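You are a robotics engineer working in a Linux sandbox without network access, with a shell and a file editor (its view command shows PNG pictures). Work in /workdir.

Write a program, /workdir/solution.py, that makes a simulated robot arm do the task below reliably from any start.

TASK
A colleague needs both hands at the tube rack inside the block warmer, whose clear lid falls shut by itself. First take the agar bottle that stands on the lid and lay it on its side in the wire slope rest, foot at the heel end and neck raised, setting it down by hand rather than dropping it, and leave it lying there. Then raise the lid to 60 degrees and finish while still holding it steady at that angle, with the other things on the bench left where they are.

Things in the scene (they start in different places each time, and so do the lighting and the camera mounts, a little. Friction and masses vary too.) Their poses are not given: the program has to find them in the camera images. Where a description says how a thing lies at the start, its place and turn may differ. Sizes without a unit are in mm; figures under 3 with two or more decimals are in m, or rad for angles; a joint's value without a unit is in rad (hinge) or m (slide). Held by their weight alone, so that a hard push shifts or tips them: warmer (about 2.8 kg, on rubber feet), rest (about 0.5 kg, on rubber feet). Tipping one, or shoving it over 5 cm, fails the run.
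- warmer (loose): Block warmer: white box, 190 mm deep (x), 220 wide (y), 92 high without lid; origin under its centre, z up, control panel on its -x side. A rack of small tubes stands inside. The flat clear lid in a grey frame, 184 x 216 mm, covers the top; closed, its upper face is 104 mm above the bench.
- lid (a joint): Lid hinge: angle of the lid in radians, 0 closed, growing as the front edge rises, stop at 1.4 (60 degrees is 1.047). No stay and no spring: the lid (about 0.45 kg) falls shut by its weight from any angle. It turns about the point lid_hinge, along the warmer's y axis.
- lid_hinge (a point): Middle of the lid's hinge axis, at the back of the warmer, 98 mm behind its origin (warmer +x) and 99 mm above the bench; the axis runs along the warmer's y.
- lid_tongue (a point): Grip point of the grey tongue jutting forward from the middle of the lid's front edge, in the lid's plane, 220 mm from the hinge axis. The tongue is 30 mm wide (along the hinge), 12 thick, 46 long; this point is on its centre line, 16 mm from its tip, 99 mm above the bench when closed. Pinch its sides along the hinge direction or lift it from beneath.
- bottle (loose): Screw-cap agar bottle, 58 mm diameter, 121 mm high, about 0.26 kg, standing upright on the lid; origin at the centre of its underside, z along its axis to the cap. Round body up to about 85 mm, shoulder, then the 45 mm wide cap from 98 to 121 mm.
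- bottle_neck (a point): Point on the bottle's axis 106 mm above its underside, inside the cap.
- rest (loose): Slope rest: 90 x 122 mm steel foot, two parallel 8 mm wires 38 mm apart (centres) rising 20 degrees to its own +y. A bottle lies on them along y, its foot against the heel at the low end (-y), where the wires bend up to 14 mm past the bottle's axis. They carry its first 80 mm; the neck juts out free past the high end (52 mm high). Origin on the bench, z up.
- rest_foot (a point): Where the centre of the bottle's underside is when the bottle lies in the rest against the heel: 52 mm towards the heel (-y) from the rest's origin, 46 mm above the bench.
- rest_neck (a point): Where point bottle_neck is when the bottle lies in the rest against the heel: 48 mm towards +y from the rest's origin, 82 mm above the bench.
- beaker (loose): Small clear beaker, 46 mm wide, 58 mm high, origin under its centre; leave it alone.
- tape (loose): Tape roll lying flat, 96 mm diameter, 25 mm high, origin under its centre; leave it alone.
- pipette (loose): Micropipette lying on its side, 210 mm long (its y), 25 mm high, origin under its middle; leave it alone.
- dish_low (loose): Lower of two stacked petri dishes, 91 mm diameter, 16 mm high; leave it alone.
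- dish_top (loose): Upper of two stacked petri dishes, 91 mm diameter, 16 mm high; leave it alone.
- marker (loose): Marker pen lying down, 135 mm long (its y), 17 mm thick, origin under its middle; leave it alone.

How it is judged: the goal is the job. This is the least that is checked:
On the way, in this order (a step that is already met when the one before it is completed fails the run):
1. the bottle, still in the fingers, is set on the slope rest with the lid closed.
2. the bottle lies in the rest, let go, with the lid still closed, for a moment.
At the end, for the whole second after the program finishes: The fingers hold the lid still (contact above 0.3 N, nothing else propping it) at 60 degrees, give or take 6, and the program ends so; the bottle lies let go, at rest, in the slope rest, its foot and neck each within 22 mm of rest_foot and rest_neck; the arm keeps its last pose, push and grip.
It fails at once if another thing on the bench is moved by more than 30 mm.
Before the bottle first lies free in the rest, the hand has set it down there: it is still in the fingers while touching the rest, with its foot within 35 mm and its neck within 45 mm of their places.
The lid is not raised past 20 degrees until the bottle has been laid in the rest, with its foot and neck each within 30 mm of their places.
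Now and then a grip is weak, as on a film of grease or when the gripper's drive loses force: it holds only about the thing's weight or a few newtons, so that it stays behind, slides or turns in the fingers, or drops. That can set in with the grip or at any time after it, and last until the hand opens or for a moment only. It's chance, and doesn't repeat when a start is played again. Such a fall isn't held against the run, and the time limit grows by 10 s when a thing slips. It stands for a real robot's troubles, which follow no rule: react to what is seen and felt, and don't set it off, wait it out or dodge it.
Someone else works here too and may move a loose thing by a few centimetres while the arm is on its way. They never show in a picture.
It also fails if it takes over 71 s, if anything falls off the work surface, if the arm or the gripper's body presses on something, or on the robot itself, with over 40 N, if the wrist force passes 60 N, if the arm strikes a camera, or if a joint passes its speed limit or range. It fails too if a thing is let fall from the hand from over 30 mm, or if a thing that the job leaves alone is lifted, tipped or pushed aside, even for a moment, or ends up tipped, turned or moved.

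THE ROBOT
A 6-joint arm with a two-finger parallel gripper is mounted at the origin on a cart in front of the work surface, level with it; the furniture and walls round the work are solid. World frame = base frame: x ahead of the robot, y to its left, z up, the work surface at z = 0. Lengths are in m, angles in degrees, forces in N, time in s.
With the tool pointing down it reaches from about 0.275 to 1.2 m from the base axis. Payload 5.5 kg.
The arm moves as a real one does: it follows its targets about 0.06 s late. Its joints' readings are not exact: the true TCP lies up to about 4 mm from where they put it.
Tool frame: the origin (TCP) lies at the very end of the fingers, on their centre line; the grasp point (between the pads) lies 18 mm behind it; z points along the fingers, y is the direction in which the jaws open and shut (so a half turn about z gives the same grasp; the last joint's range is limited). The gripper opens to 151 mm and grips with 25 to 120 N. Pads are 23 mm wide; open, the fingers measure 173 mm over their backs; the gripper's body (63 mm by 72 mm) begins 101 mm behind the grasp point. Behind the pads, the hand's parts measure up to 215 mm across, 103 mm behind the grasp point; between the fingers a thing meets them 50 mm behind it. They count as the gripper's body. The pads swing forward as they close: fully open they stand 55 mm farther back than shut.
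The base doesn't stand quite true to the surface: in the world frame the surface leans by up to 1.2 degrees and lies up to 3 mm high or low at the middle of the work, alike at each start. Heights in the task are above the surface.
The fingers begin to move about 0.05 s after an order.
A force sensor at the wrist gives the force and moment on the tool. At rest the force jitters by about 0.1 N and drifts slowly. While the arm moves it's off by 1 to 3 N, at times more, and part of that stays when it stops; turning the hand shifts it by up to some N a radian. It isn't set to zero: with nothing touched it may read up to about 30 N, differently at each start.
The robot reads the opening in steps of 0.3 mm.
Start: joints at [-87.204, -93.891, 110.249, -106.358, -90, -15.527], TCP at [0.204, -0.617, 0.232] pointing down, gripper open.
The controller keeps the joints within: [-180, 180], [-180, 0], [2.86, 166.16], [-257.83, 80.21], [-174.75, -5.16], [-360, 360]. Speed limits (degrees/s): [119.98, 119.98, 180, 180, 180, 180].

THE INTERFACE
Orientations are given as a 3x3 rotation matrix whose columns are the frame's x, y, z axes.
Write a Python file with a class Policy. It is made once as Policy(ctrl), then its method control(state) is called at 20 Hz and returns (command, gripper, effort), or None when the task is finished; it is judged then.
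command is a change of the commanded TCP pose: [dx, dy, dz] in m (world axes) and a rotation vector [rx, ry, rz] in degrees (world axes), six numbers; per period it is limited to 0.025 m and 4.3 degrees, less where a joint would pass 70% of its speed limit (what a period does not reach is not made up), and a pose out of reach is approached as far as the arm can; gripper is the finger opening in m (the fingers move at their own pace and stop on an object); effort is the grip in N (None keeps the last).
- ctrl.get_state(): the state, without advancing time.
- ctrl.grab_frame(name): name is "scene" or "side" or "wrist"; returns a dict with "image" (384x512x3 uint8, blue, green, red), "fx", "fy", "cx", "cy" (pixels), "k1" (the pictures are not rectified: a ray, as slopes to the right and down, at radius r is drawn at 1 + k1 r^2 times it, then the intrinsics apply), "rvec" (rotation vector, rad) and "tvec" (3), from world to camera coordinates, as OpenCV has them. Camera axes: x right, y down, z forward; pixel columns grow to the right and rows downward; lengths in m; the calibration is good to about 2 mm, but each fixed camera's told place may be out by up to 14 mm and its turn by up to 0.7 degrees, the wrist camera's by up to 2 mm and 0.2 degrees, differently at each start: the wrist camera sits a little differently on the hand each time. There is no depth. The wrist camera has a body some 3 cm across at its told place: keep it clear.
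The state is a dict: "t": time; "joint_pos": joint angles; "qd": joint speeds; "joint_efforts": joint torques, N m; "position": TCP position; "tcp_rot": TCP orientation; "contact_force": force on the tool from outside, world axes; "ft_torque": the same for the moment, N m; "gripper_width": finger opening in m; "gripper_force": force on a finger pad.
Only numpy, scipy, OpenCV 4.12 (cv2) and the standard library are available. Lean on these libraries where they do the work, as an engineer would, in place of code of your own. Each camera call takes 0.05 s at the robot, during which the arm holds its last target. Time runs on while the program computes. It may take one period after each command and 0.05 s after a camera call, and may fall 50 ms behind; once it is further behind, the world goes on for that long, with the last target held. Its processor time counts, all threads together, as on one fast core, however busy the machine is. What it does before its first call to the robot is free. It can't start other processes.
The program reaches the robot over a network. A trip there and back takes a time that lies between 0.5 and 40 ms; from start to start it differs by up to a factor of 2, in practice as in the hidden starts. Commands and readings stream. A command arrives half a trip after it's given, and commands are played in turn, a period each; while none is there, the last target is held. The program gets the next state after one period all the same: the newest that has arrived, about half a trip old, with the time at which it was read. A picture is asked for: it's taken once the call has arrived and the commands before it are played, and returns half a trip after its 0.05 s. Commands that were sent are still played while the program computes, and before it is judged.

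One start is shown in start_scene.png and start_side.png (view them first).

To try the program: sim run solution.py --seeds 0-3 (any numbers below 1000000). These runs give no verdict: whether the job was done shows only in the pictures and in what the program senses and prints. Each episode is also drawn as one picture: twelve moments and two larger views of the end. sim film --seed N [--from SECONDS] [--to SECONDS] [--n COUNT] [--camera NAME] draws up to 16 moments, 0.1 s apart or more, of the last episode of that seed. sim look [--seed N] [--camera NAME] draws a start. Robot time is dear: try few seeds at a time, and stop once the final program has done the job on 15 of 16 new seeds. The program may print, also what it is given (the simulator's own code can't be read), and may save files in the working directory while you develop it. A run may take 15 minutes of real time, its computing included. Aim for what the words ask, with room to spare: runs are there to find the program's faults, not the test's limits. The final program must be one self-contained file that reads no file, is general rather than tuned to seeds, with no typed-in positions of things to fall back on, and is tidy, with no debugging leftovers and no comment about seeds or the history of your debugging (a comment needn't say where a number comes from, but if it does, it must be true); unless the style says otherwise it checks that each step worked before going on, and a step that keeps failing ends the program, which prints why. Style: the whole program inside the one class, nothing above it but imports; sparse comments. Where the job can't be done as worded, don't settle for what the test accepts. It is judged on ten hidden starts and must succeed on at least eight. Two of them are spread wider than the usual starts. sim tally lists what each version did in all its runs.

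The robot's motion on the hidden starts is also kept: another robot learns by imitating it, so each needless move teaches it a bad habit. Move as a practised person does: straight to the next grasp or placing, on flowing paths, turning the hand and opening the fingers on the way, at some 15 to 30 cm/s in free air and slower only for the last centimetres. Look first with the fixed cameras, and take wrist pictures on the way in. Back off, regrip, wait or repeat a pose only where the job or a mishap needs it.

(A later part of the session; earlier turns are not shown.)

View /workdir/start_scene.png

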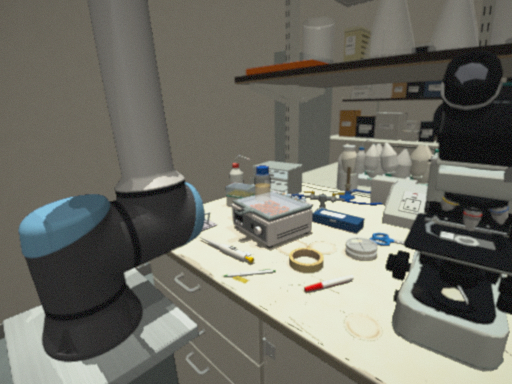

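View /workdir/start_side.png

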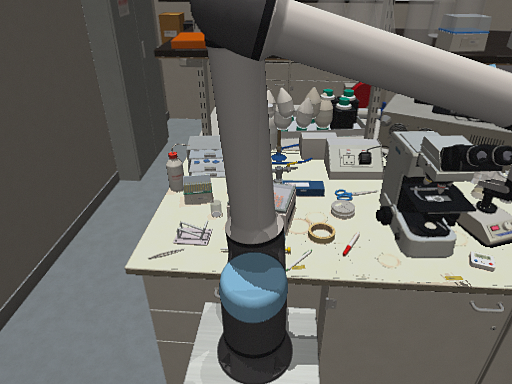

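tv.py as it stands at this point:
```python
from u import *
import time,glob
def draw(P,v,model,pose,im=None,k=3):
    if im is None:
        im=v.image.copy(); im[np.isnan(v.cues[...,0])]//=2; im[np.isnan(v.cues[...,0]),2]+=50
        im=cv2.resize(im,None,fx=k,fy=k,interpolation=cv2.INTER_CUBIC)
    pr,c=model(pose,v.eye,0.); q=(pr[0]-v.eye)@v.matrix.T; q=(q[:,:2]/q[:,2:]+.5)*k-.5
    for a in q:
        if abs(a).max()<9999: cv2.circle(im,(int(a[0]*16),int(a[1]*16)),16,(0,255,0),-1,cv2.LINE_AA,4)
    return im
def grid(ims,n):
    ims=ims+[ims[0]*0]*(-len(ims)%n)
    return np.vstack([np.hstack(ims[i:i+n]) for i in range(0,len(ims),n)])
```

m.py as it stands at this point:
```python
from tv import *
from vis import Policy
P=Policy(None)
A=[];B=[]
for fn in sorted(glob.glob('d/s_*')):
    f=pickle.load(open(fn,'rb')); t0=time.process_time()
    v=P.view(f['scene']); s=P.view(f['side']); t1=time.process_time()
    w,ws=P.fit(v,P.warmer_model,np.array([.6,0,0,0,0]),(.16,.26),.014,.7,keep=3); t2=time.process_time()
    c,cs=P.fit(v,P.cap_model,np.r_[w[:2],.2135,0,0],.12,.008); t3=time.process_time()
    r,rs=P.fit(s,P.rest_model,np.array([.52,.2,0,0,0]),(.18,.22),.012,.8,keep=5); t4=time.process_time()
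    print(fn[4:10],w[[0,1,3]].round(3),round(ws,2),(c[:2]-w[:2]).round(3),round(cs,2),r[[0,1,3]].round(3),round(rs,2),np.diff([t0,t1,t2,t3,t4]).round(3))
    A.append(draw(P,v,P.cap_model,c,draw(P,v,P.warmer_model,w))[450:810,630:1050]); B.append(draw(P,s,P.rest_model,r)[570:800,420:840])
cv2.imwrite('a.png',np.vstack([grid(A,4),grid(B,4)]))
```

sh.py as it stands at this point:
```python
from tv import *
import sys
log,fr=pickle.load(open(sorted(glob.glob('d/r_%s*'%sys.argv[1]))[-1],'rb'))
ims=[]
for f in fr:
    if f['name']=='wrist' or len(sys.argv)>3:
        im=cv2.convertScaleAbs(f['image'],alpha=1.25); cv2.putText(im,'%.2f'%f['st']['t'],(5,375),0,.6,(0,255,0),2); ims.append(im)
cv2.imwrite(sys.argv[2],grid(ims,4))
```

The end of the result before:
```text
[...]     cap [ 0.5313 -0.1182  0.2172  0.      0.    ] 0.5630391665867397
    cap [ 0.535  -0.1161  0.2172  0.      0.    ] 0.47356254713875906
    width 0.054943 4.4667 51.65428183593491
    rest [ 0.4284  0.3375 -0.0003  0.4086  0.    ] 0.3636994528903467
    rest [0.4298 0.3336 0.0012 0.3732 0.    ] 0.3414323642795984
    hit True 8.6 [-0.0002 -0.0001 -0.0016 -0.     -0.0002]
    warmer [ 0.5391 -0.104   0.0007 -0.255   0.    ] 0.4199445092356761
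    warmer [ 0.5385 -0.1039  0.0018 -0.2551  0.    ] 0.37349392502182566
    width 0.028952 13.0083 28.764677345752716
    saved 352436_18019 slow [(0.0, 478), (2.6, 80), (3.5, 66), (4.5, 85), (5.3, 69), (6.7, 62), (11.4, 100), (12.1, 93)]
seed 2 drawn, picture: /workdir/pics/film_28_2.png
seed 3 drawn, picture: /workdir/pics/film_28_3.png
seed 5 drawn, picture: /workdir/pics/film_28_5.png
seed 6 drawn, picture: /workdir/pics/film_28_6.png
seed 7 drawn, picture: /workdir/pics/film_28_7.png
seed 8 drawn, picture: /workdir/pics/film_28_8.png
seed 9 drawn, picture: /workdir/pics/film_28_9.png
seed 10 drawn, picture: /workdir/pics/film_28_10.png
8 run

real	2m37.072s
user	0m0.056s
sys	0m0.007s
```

```bash
cd /workdir; sim film --seed 5 --from 4.0 --to 8.04 --n 12 --camera wrist;  sim film --seed 7 --from 4.3 --to 7.97 --n 12 --camera wrist; cat > m.py <<'E'
from tv import *
log,fr=pickle.load(open(glob.glob('d/r_352436*')[0],'rb'))
for l in log:
    if 3.9<l['t']<4.9 or 7.2<l['t']<9.2 or l['t']>12.4: print(round(l['t'],2),l['pose'][:3],l['position'],l['contact_force'].round(1),round(l['gripper_width'],4),round(l['gripper_force'],1))
E
python3 m.py
```

```text
picture: /workdir/pics/part_0_5.png
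picture: /workdir/pics/part_1_7.png
3.92 [ 0.5327 -0.1177  0.1613] [ 0.5392 -0.1128  0.1553] [ 6.6 23.2 13.4] 0.1 0.0
3.97 [ 0.5341 -0.1167  0.1602] [ 0.5423 -0.1105  0.1528] [ 6.6 23.7 13.2] 0.1 0.0
4.02 [ 0.5349 -0.1162  0.1597] [ 0.5446 -0.1089  0.1509] [ 6.2 23.5 13.1] 0.1 0.0
4.07 [ 0.5349 -0.1162  0.1597] [ 0.546  -0.1079  0.1498] [ 6.4 23.7 13. ] 0.1 0.0
4.12 [ 0.5349 -0.1162  0.1597] [ 0.5467 -0.1074  0.1493] [ 6.5 23.5 13.1] 0.1 0.0
4.17 [ 0.5349 -0.1162  0.1597] [ 0.5469 -0.1074  0.1493] [ 6.2 23.3 13.6] 0.0938 0.0
4.22 [ 0.5349 -0.1162  0.1597] [ 0.5469 -0.1075  0.1493] [ 6.1 23.2 13.6] 0.0859 0.0
4.27 [ 0.5349 -0.1162  0.1597] [ 0.5469 -0.1076  0.1493] [ 6.1 23.1 13.6] 0.0776 0.0
4.32 [ 0.5349 -0.1162  0.1597] [ 0.5469 -0.1076  0.1494] [ 6.  23.4 13.3] 0.0697 0.0
4.37 [ 0.5349 -0.1162  0.1597] [ 0.5469 -0.1076  0.1493] [ 5.8 23.1 13.5] 0.0619 0.0
4.42 [ 0.5349 -0.1162  0.1597] [ 0.5469 -0.1076  0.1494] [ 6.2 23.7 21.7] 0.0549 52.9
4.47 [ 0.5348 -0.1161  0.1614] [ 0.547  -0.1078  0.1496] [ 5.  23.2 17.2] 0.0549 51.7
4.67 [ 0.5347 -0.1154  0.1648] [ 0.5469 -0.1077  0.1498] [ 5.8 22.7 10.4] 0.0549 52.3
4.72 [ 0.5342 -0.1131  0.1693] [ 0.5466 -0.1072  0.1513] [ 5.7 22.7  9.6] 0.0549 52.3
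4.78 [ 0.5332 -0.1088  0.1742] [ 0.5464 -0.1062  0.1545] [ 5.6 22.6  9.9] 0.0549 52.3
4.83 [ 0.5318 -0.1023  0.1789] [ 0.5458 -0.1038  0.1588] [ 6.4 21.8 11.2] 0.0549 52.3
4.88 [ 0.5299 -0.0939  0.1831] [ 0.5447 -0.0994  0.1636] [ 6.  22.4 11.4] 0.0549 52.3
7.24 [0.4293 0.3351 0.1508] [0.4295 0.334  0.1444] [ 4.5 21.3 10.7] 0.0546 56.6
7.34 [0.4293 0.335  0.1451] [0.4292 0.3333 0.137 ] [ 4.9 19.3 14. ] 0.0546 56.6
7.39 [0.4293 0.335  0.1394] [0.4301 0.3326 0.1328] [ 4.6 21.5 11.7] 0.0546 56.6
7.44 [0.4293 0.335  0.1338] [0.4303 0.332  0.1272] [ 4.  22.2 10.1] 0.0546 56.6
7.49 [0.4293 0.335  0.1283] [0.4303 0.3315 0.1215] [ 3.8 22.2 10.8] 0.0546 56.6
7.54 [0.4293 0.335  0.1227] [0.4305 0.3312 0.1159] [ 3.5 21.8 10.6] 0.0546 56.6
7.59 [0.4293 0.335  0.1173] [0.4305 0.331  0.1103] [ 3.6 22.4 10.6] 0.0546 56.6
7.64 [0.4293 0.335  0.1099] [0.4305 0.3308 0.1048] [ 3.7 21.4 10.1] 0.0546 56.6
7.69 [0.4293 0.335  0.101 ] [0.4306 0.3308 0.099 ] [ 4.  21.  11.6] 0.0546 56.6
7.74 [0.4293 0.335  0.0934] [0.4308 0.3309 0.0918] [ 4.3 20.6 12.7] 0.0546 56.6
7.79 [0.4293 0.335  0.0871] [0.4309 0.3308 0.0835] [ 3.9 21.1  9.9] 0.0546 56.6
7.9 [0.4293 0.335  0.082 ] [0.4303 0.3304 0.074 ] [ 4.  21.  13.3] 0.0546 56.5
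7.95 [0.4293 0.335  0.0782] [0.431  0.3307 0.0696] [ 4.1 20.9 11.2] 0.0546 56.6
8.0 [0.4293 0.335  0.0756] [0.4308 0.3306 0.0646] [ 3.7 20.3  9.3] 0.0546 56.6
8.05 [0.4293 0.335  0.0742] [0.4306 0.3305 0.0606] [ 3.9 20.8  9.2] 0.0546 56.6
8.1 [0.4293 0.335  0.0732] [0.4305 0.3304 0.0579] [ 4.  21.3  9.4] 0.0546 56.6
8.15 [0.4293 0.335  0.0722] [0.4305 0.3304 0.0564] [ 3.9 21.6 10. ] 0.0546 56.5
8.2 [0.4293 0.335  0.0712] [0.4306 0.3305 0.0555] [ 3.9 21.4 10.7] 0.0546 56.5
8.25 [0.4293 0.335  0.0702] [0.4307 0.3306 0.0545] [ 3.7 21.1 10.7] 0.0546 56.5
8.3 [0.4293 0.335  0.0692] [0.4307 0.3306 0.0536] [ 4.2 21.3 10.7] 0.0546 56.5
8.35 [0.4293 0.335  0.0682] [0.4308 0.3306 0.0526] [ 4.  20.9 10.8] 0.0546 56.5
8.4 [0.4293 0.335  0.0672] [0.4308 0.3306 0.0516] [ 4.1 21.1 10.6] 0.0546 56.5
8.45 [0.4293 0.335  0.0662] [0.4308 0.3306 0.0506] [ 4.2 21.  10.3] 0.0546 56.5
8.5 [0.4293 0.335  0.0652] [0.4308 0.3306 0.0496] [ 4.3 20.9 10.2] 0.0546 56.5
8.55 [0.4293 0.335  0.0642] [0.4308 0.3306 0.0486] [ 4.2 21.1 10.4] 0.0546 56.5
8.6 [0.4291 0.3349 0.0651] [0.4308 0.3305 0.0477] [ 0.4 18.  18.6] 0.0546 57.4
8.7 [0.4291 0.3349 0.0651] [0.4308 0.3304 0.0472] [-2.2 17.1 22.9] 0.0546 57.9
8.75 [0.4291 0.3349 0.0651] [0.4307 0.3304 0.0476] [ 3.9 21.1 12.9] 0.0612 0.0
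8.8 [0.4291 0.3349 0.0651] [0.4308 0.3306 0.0477] [ 3.9 20.9 12.8] 0.0691 0.0
8.85 [0.4289 0.3353 0.0667] [0.4308 0.3305 0.0477] [ 3.9 21.1 12.5] 0.077 0.0
8.9 [0.4286 0.3361 0.0701] [0.4307 0.3306 0.048 ] [ 3.8 20.8 11.4] 0.0799 0.0
8.95 [0.4282 0.3373 0.0752] [0.4303 0.3309 0.0496] [ 3.7 20.7 10.6] 0.0799 0.0
9.0 [0.4276 0.3389 0.0819] [0.4299 0.3317 0.0529] [ 3.7 21.2 10.8] 0.0799 0.0
9.05 [0.4268 0.3407 0.0902] [0.4294 0.3328 0.058 ] [ 4.  21.1 10.6] 0.0799 0.0
9.1 [0.4261 0.3426 0.1   ] [0.4288 0.3344 0.0647] [ 3.9 20.8 10.8] 0.0799 0.0
9.15 [0.4253 0.3446 0.111 ] [0.428  0.3362 0.0731] [ 4.3 22.  11.5] 0.0799 0.0
12.41 [ 0.4173 -0.0723  0.1071] [ 0.4197 -0.0728  0.0997] [ 7.  22.2 12.6] 0.0651 0.0
12.46 [ 0.4184 -0.0726  0.1039] [ 0.4216 -0.0734  0.0943] [ 6.6 22.  12.5] 0.0651 0.0
12.51 [ 0.4191 -0.0728  0.1018] [ 0.423  -0.0737  0.0899] [ 6.6 21.6 12.4] 0.0651 0.0
12.56 [ 0.4194 -0.0729  0.1008] [ 0.4241 -0.0739  0.0867] [ 6.7 22.  12.1] 0.0651 0.0
12.61 [ 0.4195 -0.0729  0.1007] [ 0.4248 -0.0741  0.0847] [ 7.3 22.4 12. ] 0.0651 0.0
12.66 [ 0.4195 -0.0729  0.1007] [ 0.4252 -0.0742  0.0837] [ 7.2 22.  12.1] 0.0651 0.0
12.71 [ 0.4195 -0.0729  0.1007] [ 0.4253 -0.0743  0.0836] [ 7.2 22.  13. ] 0.0651 0.0
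12.76 [ 0.4195 -0.0729  0.1007] [ 0.4253 -0.0744  0.0837] [ 7.1 22.2 13.1] 0.0586 0.0
12.81 [ 0.4195 -0.0729  0.1007] [ 0.4254 -0.0744  0.0838] [ 7.3 22.2 13. ] 0.0507 0.0
12.86 [ 0.4195 -0.0729  0.1007] [ 0.4254 -0.0744  0.0838] [ 7.1 22.1 13. ] 0.0428 0.0
12.91 [ 0.4195 -0.0729  0.1007] [ 0.4254 -0.0744  0.0838] [ 7.4 22.1 13. ] 0.0345 0.0
12.96 [ 0.4195 -0.0729  0.1007] [ 0.4255 -0.0742  0.0839] [-5.5 31.6 28.5] 0.029 29.3
13.01 [ 0.4194 -0.0729  0.1012] [ 0.4255 -0.0742  0.084 ] [-1.3 30.7 23.6] 0.029 28.8
13.12 [ 0.4195 -0.0729  0.1024] [ 0.4254 -0.0742  0.084 ] [ 1.8 28.5 19.7] 0.029 29.1
13.17 [ 0.4195 -0.0729  0.1045] [ 0.4253 -0.0741  0.0844] [10.9 23.5  9.7] 0.0286 30.3
13.22 [ 0.4195 -0.0729  0.1072] [ 0.4253 -0.0741  0.0855] [11.4 22.9 10. ] 0.0286 30.3
13.27 [ 0.4197 -0.0729  0.1107] [ 0.4252 -0.074   0.0875] [12.7 22.8  9.1] 0.0286 30.3
13.32 [ 0.4199 -0.073   0.1148] [ 0.4251 -0.0741  0.0902] [13.4 22.   9.3] 0.0286 30.4
13.37 [ 0.4202 -0.0731  0.1195] [ 0.4251 -0.0741  0.0937] [13.7 22.2  8.2] 0.0286 30.5
13.42 [ 0.4207 -0.0732  0.1248] [ 0.4251 -0.0741  0.0977] [14.5 21.2  7.9] 0.0286 30.6
13.47 [ 0.4214 -0.0734  0.1306] [ 0.4252 -0.0742  0.1024] [14.9 20.7  7.8] 0.0286 30.6
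13.52 [ 0.4223 -0.0736  0.1368] [ 0.4255 -0.0743  0.1076] [14.5 21.1  8. ] 0.0286 30.6
13.57 [ 0.4235 -0.0739  0.1434] [ 0.4259 -0.0744  0.1133] [14.7 20.6  6.8] 0.0286 30.6
13.62 [ 0.4249 -0.0743  0.1503] [ 0.4265 -0.0746  0.1195] [13.8 20.7  7.1] 0.0286 30.7
13.67 [ 0.4266 -0.0747  0.1576] [ 0.4274 -0.0748  0.1261] [14.3 20.4  6.3] 0.0286 30.7
13.72 [ 0.4287 -0.0753  0.165 ] [ 0.4285 -0.0751  0.133 ] [13.9 19.8  6.6] 0.0286 30.7
13.77 [ 0.4311 -0.0759  0.1727] [ 0.4298 -0.0755  0.1402] [13.7 19.6  5.5] 0.0286 30.7
13.82 [ 0.4338 -0.0766  0.1804] [ 0.4315 -0.076   0.1475] [13.6 18.5  5.6] 0.0286 30.7
13.87 [ 0.4369 -0.0774  0.1882] [ 0.4335 -0.0765  0.1551] [13.5 18.4  5.3] 0.0286 30.7
13.92 [ 0.4403 -0.0783  0.196 ] [ 0.4358 -0.0771  0.1628] [13.4 18.3  5.6] 0.0286 30.8
13.97 [ 0.444  -0.0793  0.2037] [ 0.4385 -0.0779  0.1705] [12.3 17.9  4.9] 0.0286 30.8
14.02 [ 0.4481 -0.0803  0.2113] [ 0.4414 -0.0787  0.1783] [12.2 18.   3.7] 0.0286 30.8
14.07 [ 0.4524 -0.0815  0.2187] [ 0.4447 -0.0796  0.1859] [11.9 16.8  4.7] 0.0286 30.8
14.12 [ 0.457  -0.0827  0.2259] [ 0.4483 -0.0806  0.1935] [11.5 17.4  5.2] 0.0286 30.8
14.17 [ 0.4618 -0.0839  0.2328] [ 0.4522 -0.0816  0.2009] [11.  16.1  4.7] 0.0286 30.9
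14.22 [ 0.4668 -0.0852  0.2395] [ 0.4563 -0.0827  0.2081] [10.1 16.3  4. ] 0.0286 30.9
14.27 [ 0.4719 -0.0866  0.2458] [ 0.4606 -0.0839  0.215 ] [ 9.4 16.9  4.3] 0.0286 31.0
14.32 [ 0.4771 -0.0879  0.2518] [ 0.4652 -0.0851  0.2217] [ 9.  17.2  5.5] 0.0286 31.0
14.37 [ 0.4824 -0.0893  0.2573] [ 0.4698 -0.0864  0.228 ] [ 7.1 16.3  5.2] 0.0286 31.1
14.42 [ 0.4876 -0.0906  0.2625] [ 0.4746 -0.0877  0.234 ] [ 6.3 15.5  5.3] 0.0286 31.1
14.47 [ 0.4927 -0.092   0.2673] [ 0.4794 -0.0889  0.2396] [ 7.2 14.7  5.3] 0.0286 31.2
14.52 [ 0.4976 -0.0933  0.2716] [ 0.4841 -0.0902  0.2448] [ 6.  15.1  6.1] 0.0286 31.2
14.57 [ 0.5024 -0.0945  0.2755] [ 0.4888 -0.0915  0.2497] [ 5.7 15.5  6.4] 0.0286 31.3
14.62 [ 0.5069 -0.0957  0.279 ] [ 0.4935 -0.0927  0.254 ] [ 5.5 15.5  6. ] 0.0286 31.3
14.67 [ 0.511  -0.0967  0.2821] [ 0.4978 -0.0939  0.258 ] [ 4.8 15.6  7.3] 0.0286 31.4
14.72 [ 0.5148 -0.0977  0.2847] [ 0.502  -0.095   0.2616] [ 4.1 15.3  7.5] 0.0286 31.5
14.77 [ 0.5181 -0.0986  0.287 ] [ 0.5059 -0.096   0.2647] [ 3.8 16.   7.5] 0.0286 31.5
14.82 [ 0.521  -0.0993  0.2888] [ 0.5094 -0.0969  0.2674] [ 3.6 16.3  7.7] 0.0286 31.6
14.87 [ 0.5233 -0.0999  0.2903] [ 0.5124 -0.0977  0.2697] [ 3.6 15.4  9. ] 0.0286 31.6
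14.92 [ 0.525  -0.1004  0.2913] [ 0.5151 -0.0985  0.2716] [ 3.  15.5  8.8] 0.0286 31.7
14.97 [ 0.526  -0.1007  0.2919] [ 0.5172 -0.099   0.2731] [ 3.2 15.6  9.7] 0.0286 31.7
15.02 [ 0.5264 -0.1007  0.2922] [ 0.5187 -0.0994  0.2741] [ 2.9 15.3  9.7] 0.0286 31.7
15.07 [ 0.5264 -0.1007  0.2922] [ 0.5197 -0.0997  0.2748] [ 2.7 15.3 10.7] 0.0286 31.8
15.12 [ 0.5264 -0.1007  0.2922] [ 0.52   -0.0998  0.275 ] [ 2.7 15.2 10.4] 0.0286 31.8
15.17 [ 0.5264 -0.1007  0.2922] [ 0.5201 -0.0998  0.2751] [ 2.6 15.5  9.6] 0.0286 31.7
15.22 [ 0.5264 -0.1007  0.2922] [ 0.52   -0.0997  0.275 ] [ 2.7 15.7  9.1] 0.0286 31.6
```

View /workdir/pics/part_0_5.png

View /workdir/pics/part_1_7.png

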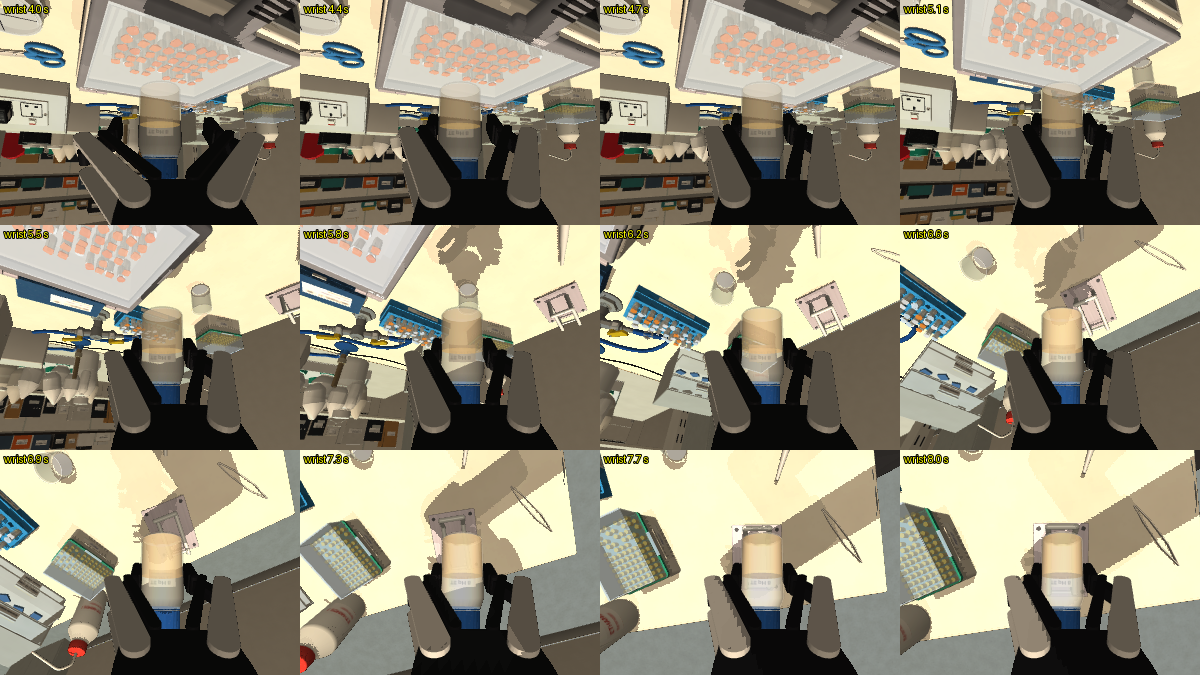

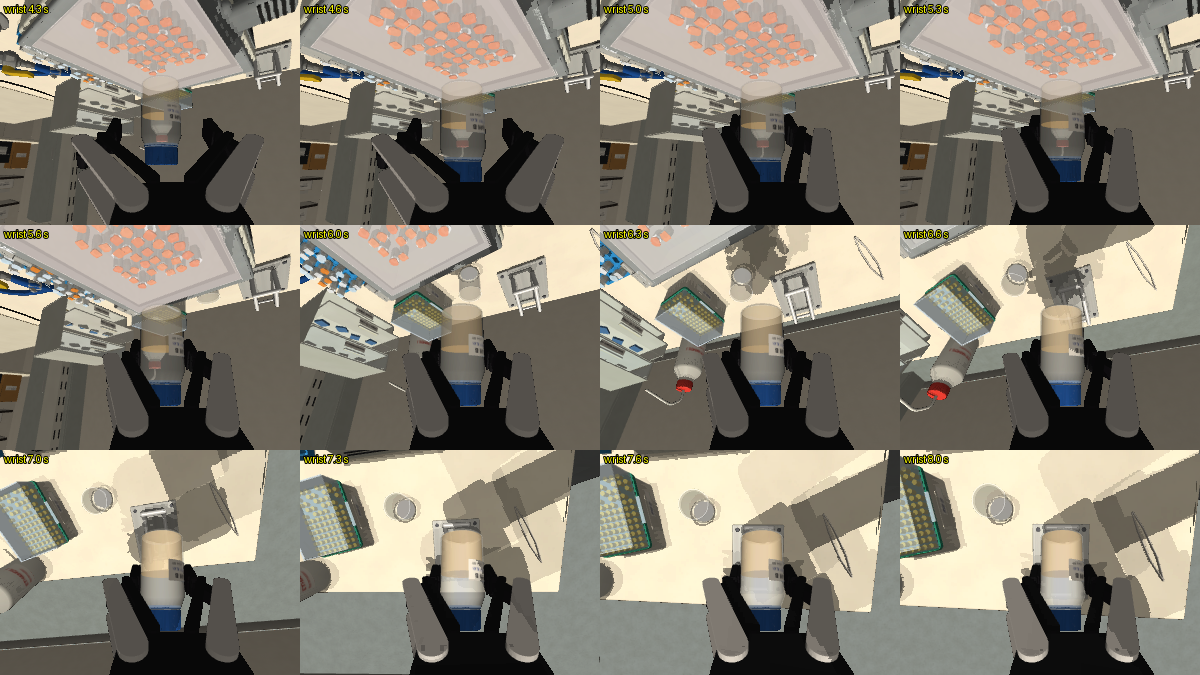

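```bash
cd /workdir; cat > m.py <<'E'
from tv import *
for k,t,r in (('346849',6.2,(.532,.332,0)),('360682',6.2,(.495,.25,0))):
    log,fr=pickle.load(open(glob.glob('d/r_%s*'%k)[0],'rb'))
    for l in log:
        if abs(l['t']-t)<.16: print(k,round(l['t'],2),l['position']-r,np.linalg.norm(l['position']-r))
A=[];B=[]
for fn in sorted(glob.glob('d/r_*')):
    log,fr=pickle.load(open(fn,'rb')); w=[f for f in fr if f['name']=='wrist']
    A.append(cv2.resize(w[2]['image'][100:280,225:330],None,fx=3,fy=3,interpolation=cv2.INTER_CUBIC))
    B.append(cv2.resize(w[5]['image'][110:330,225:330],None,fx=3,fy=3,interpolation=cv2.INTER_CUBIC))
    print(w[2]['image'][238,275],w[5]['image'][300,285],w[5]['image'][170,280],w[5]['image'][20,420])
cv2.imwrite('a.png',cv2.convertScaleAbs(np.vstack([np.hstack(A),np.hstack(B)]),alpha=1.3))
E
python3 m.py; python3 sh.py 360682 b.png
```

View /workdir/a.png

View /workdir/b.png

```text
346849 6.05 [ 0.0317 -0.2694  0.1897] 0.3310164273253352
346849 6.1 [ 0.03   -0.2566  0.19  ] 0.3206855645921267
346849 6.15 [ 0.0283 -0.2439  0.1902] 0.3105775777034355
346849 6.2 [ 0.0268 -0.2313  0.1902] 0.3006857825851178
346849 6.25 [ 0.0253 -0.2187  0.1902] 0.2909257115539555
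346849 6.3 [ 0.0239 -0.2062  0.19  ] 0.28143182254478816
346849 6.35 [ 0.0225 -0.1938  0.1898] 0.2721415906806071
360682 6.04 [ 0.0283 -0.0681  0.1858] 0.19990296010124425
360682 6.09 [ 0.0246 -0.0582  0.1846] 0.19508631140066843
360682 6.2 [ 0.0202 -0.0456  0.183 ] 0.18964813628004631
360682 6.25 [ 0.0173 -0.0395  0.1812] 0.18621303457962896
360682 6.3 [ 0.0142 -0.0316  0.1793] 0.18259568356726888
360682 6.35 [ 0.011  -0.0238  0.177 ] 0.1789177709401826
[94 51 19] [95 50 18] [103 123 134] [146 160 166]
[98 58 29] [98 55 24] [119 140 153] [164 181 188]
[83 46 20] [84 47 18] [ 99 118 129] [131 145 150]
[103  59  26] [102  58  24] [117 145 160] [126 146 155]
[99 62 37] [107  61  25] [123 151 170] [134 155 166]
[103  60  26] [104  59  23] [109 138 158] [ 90 104 111]
```

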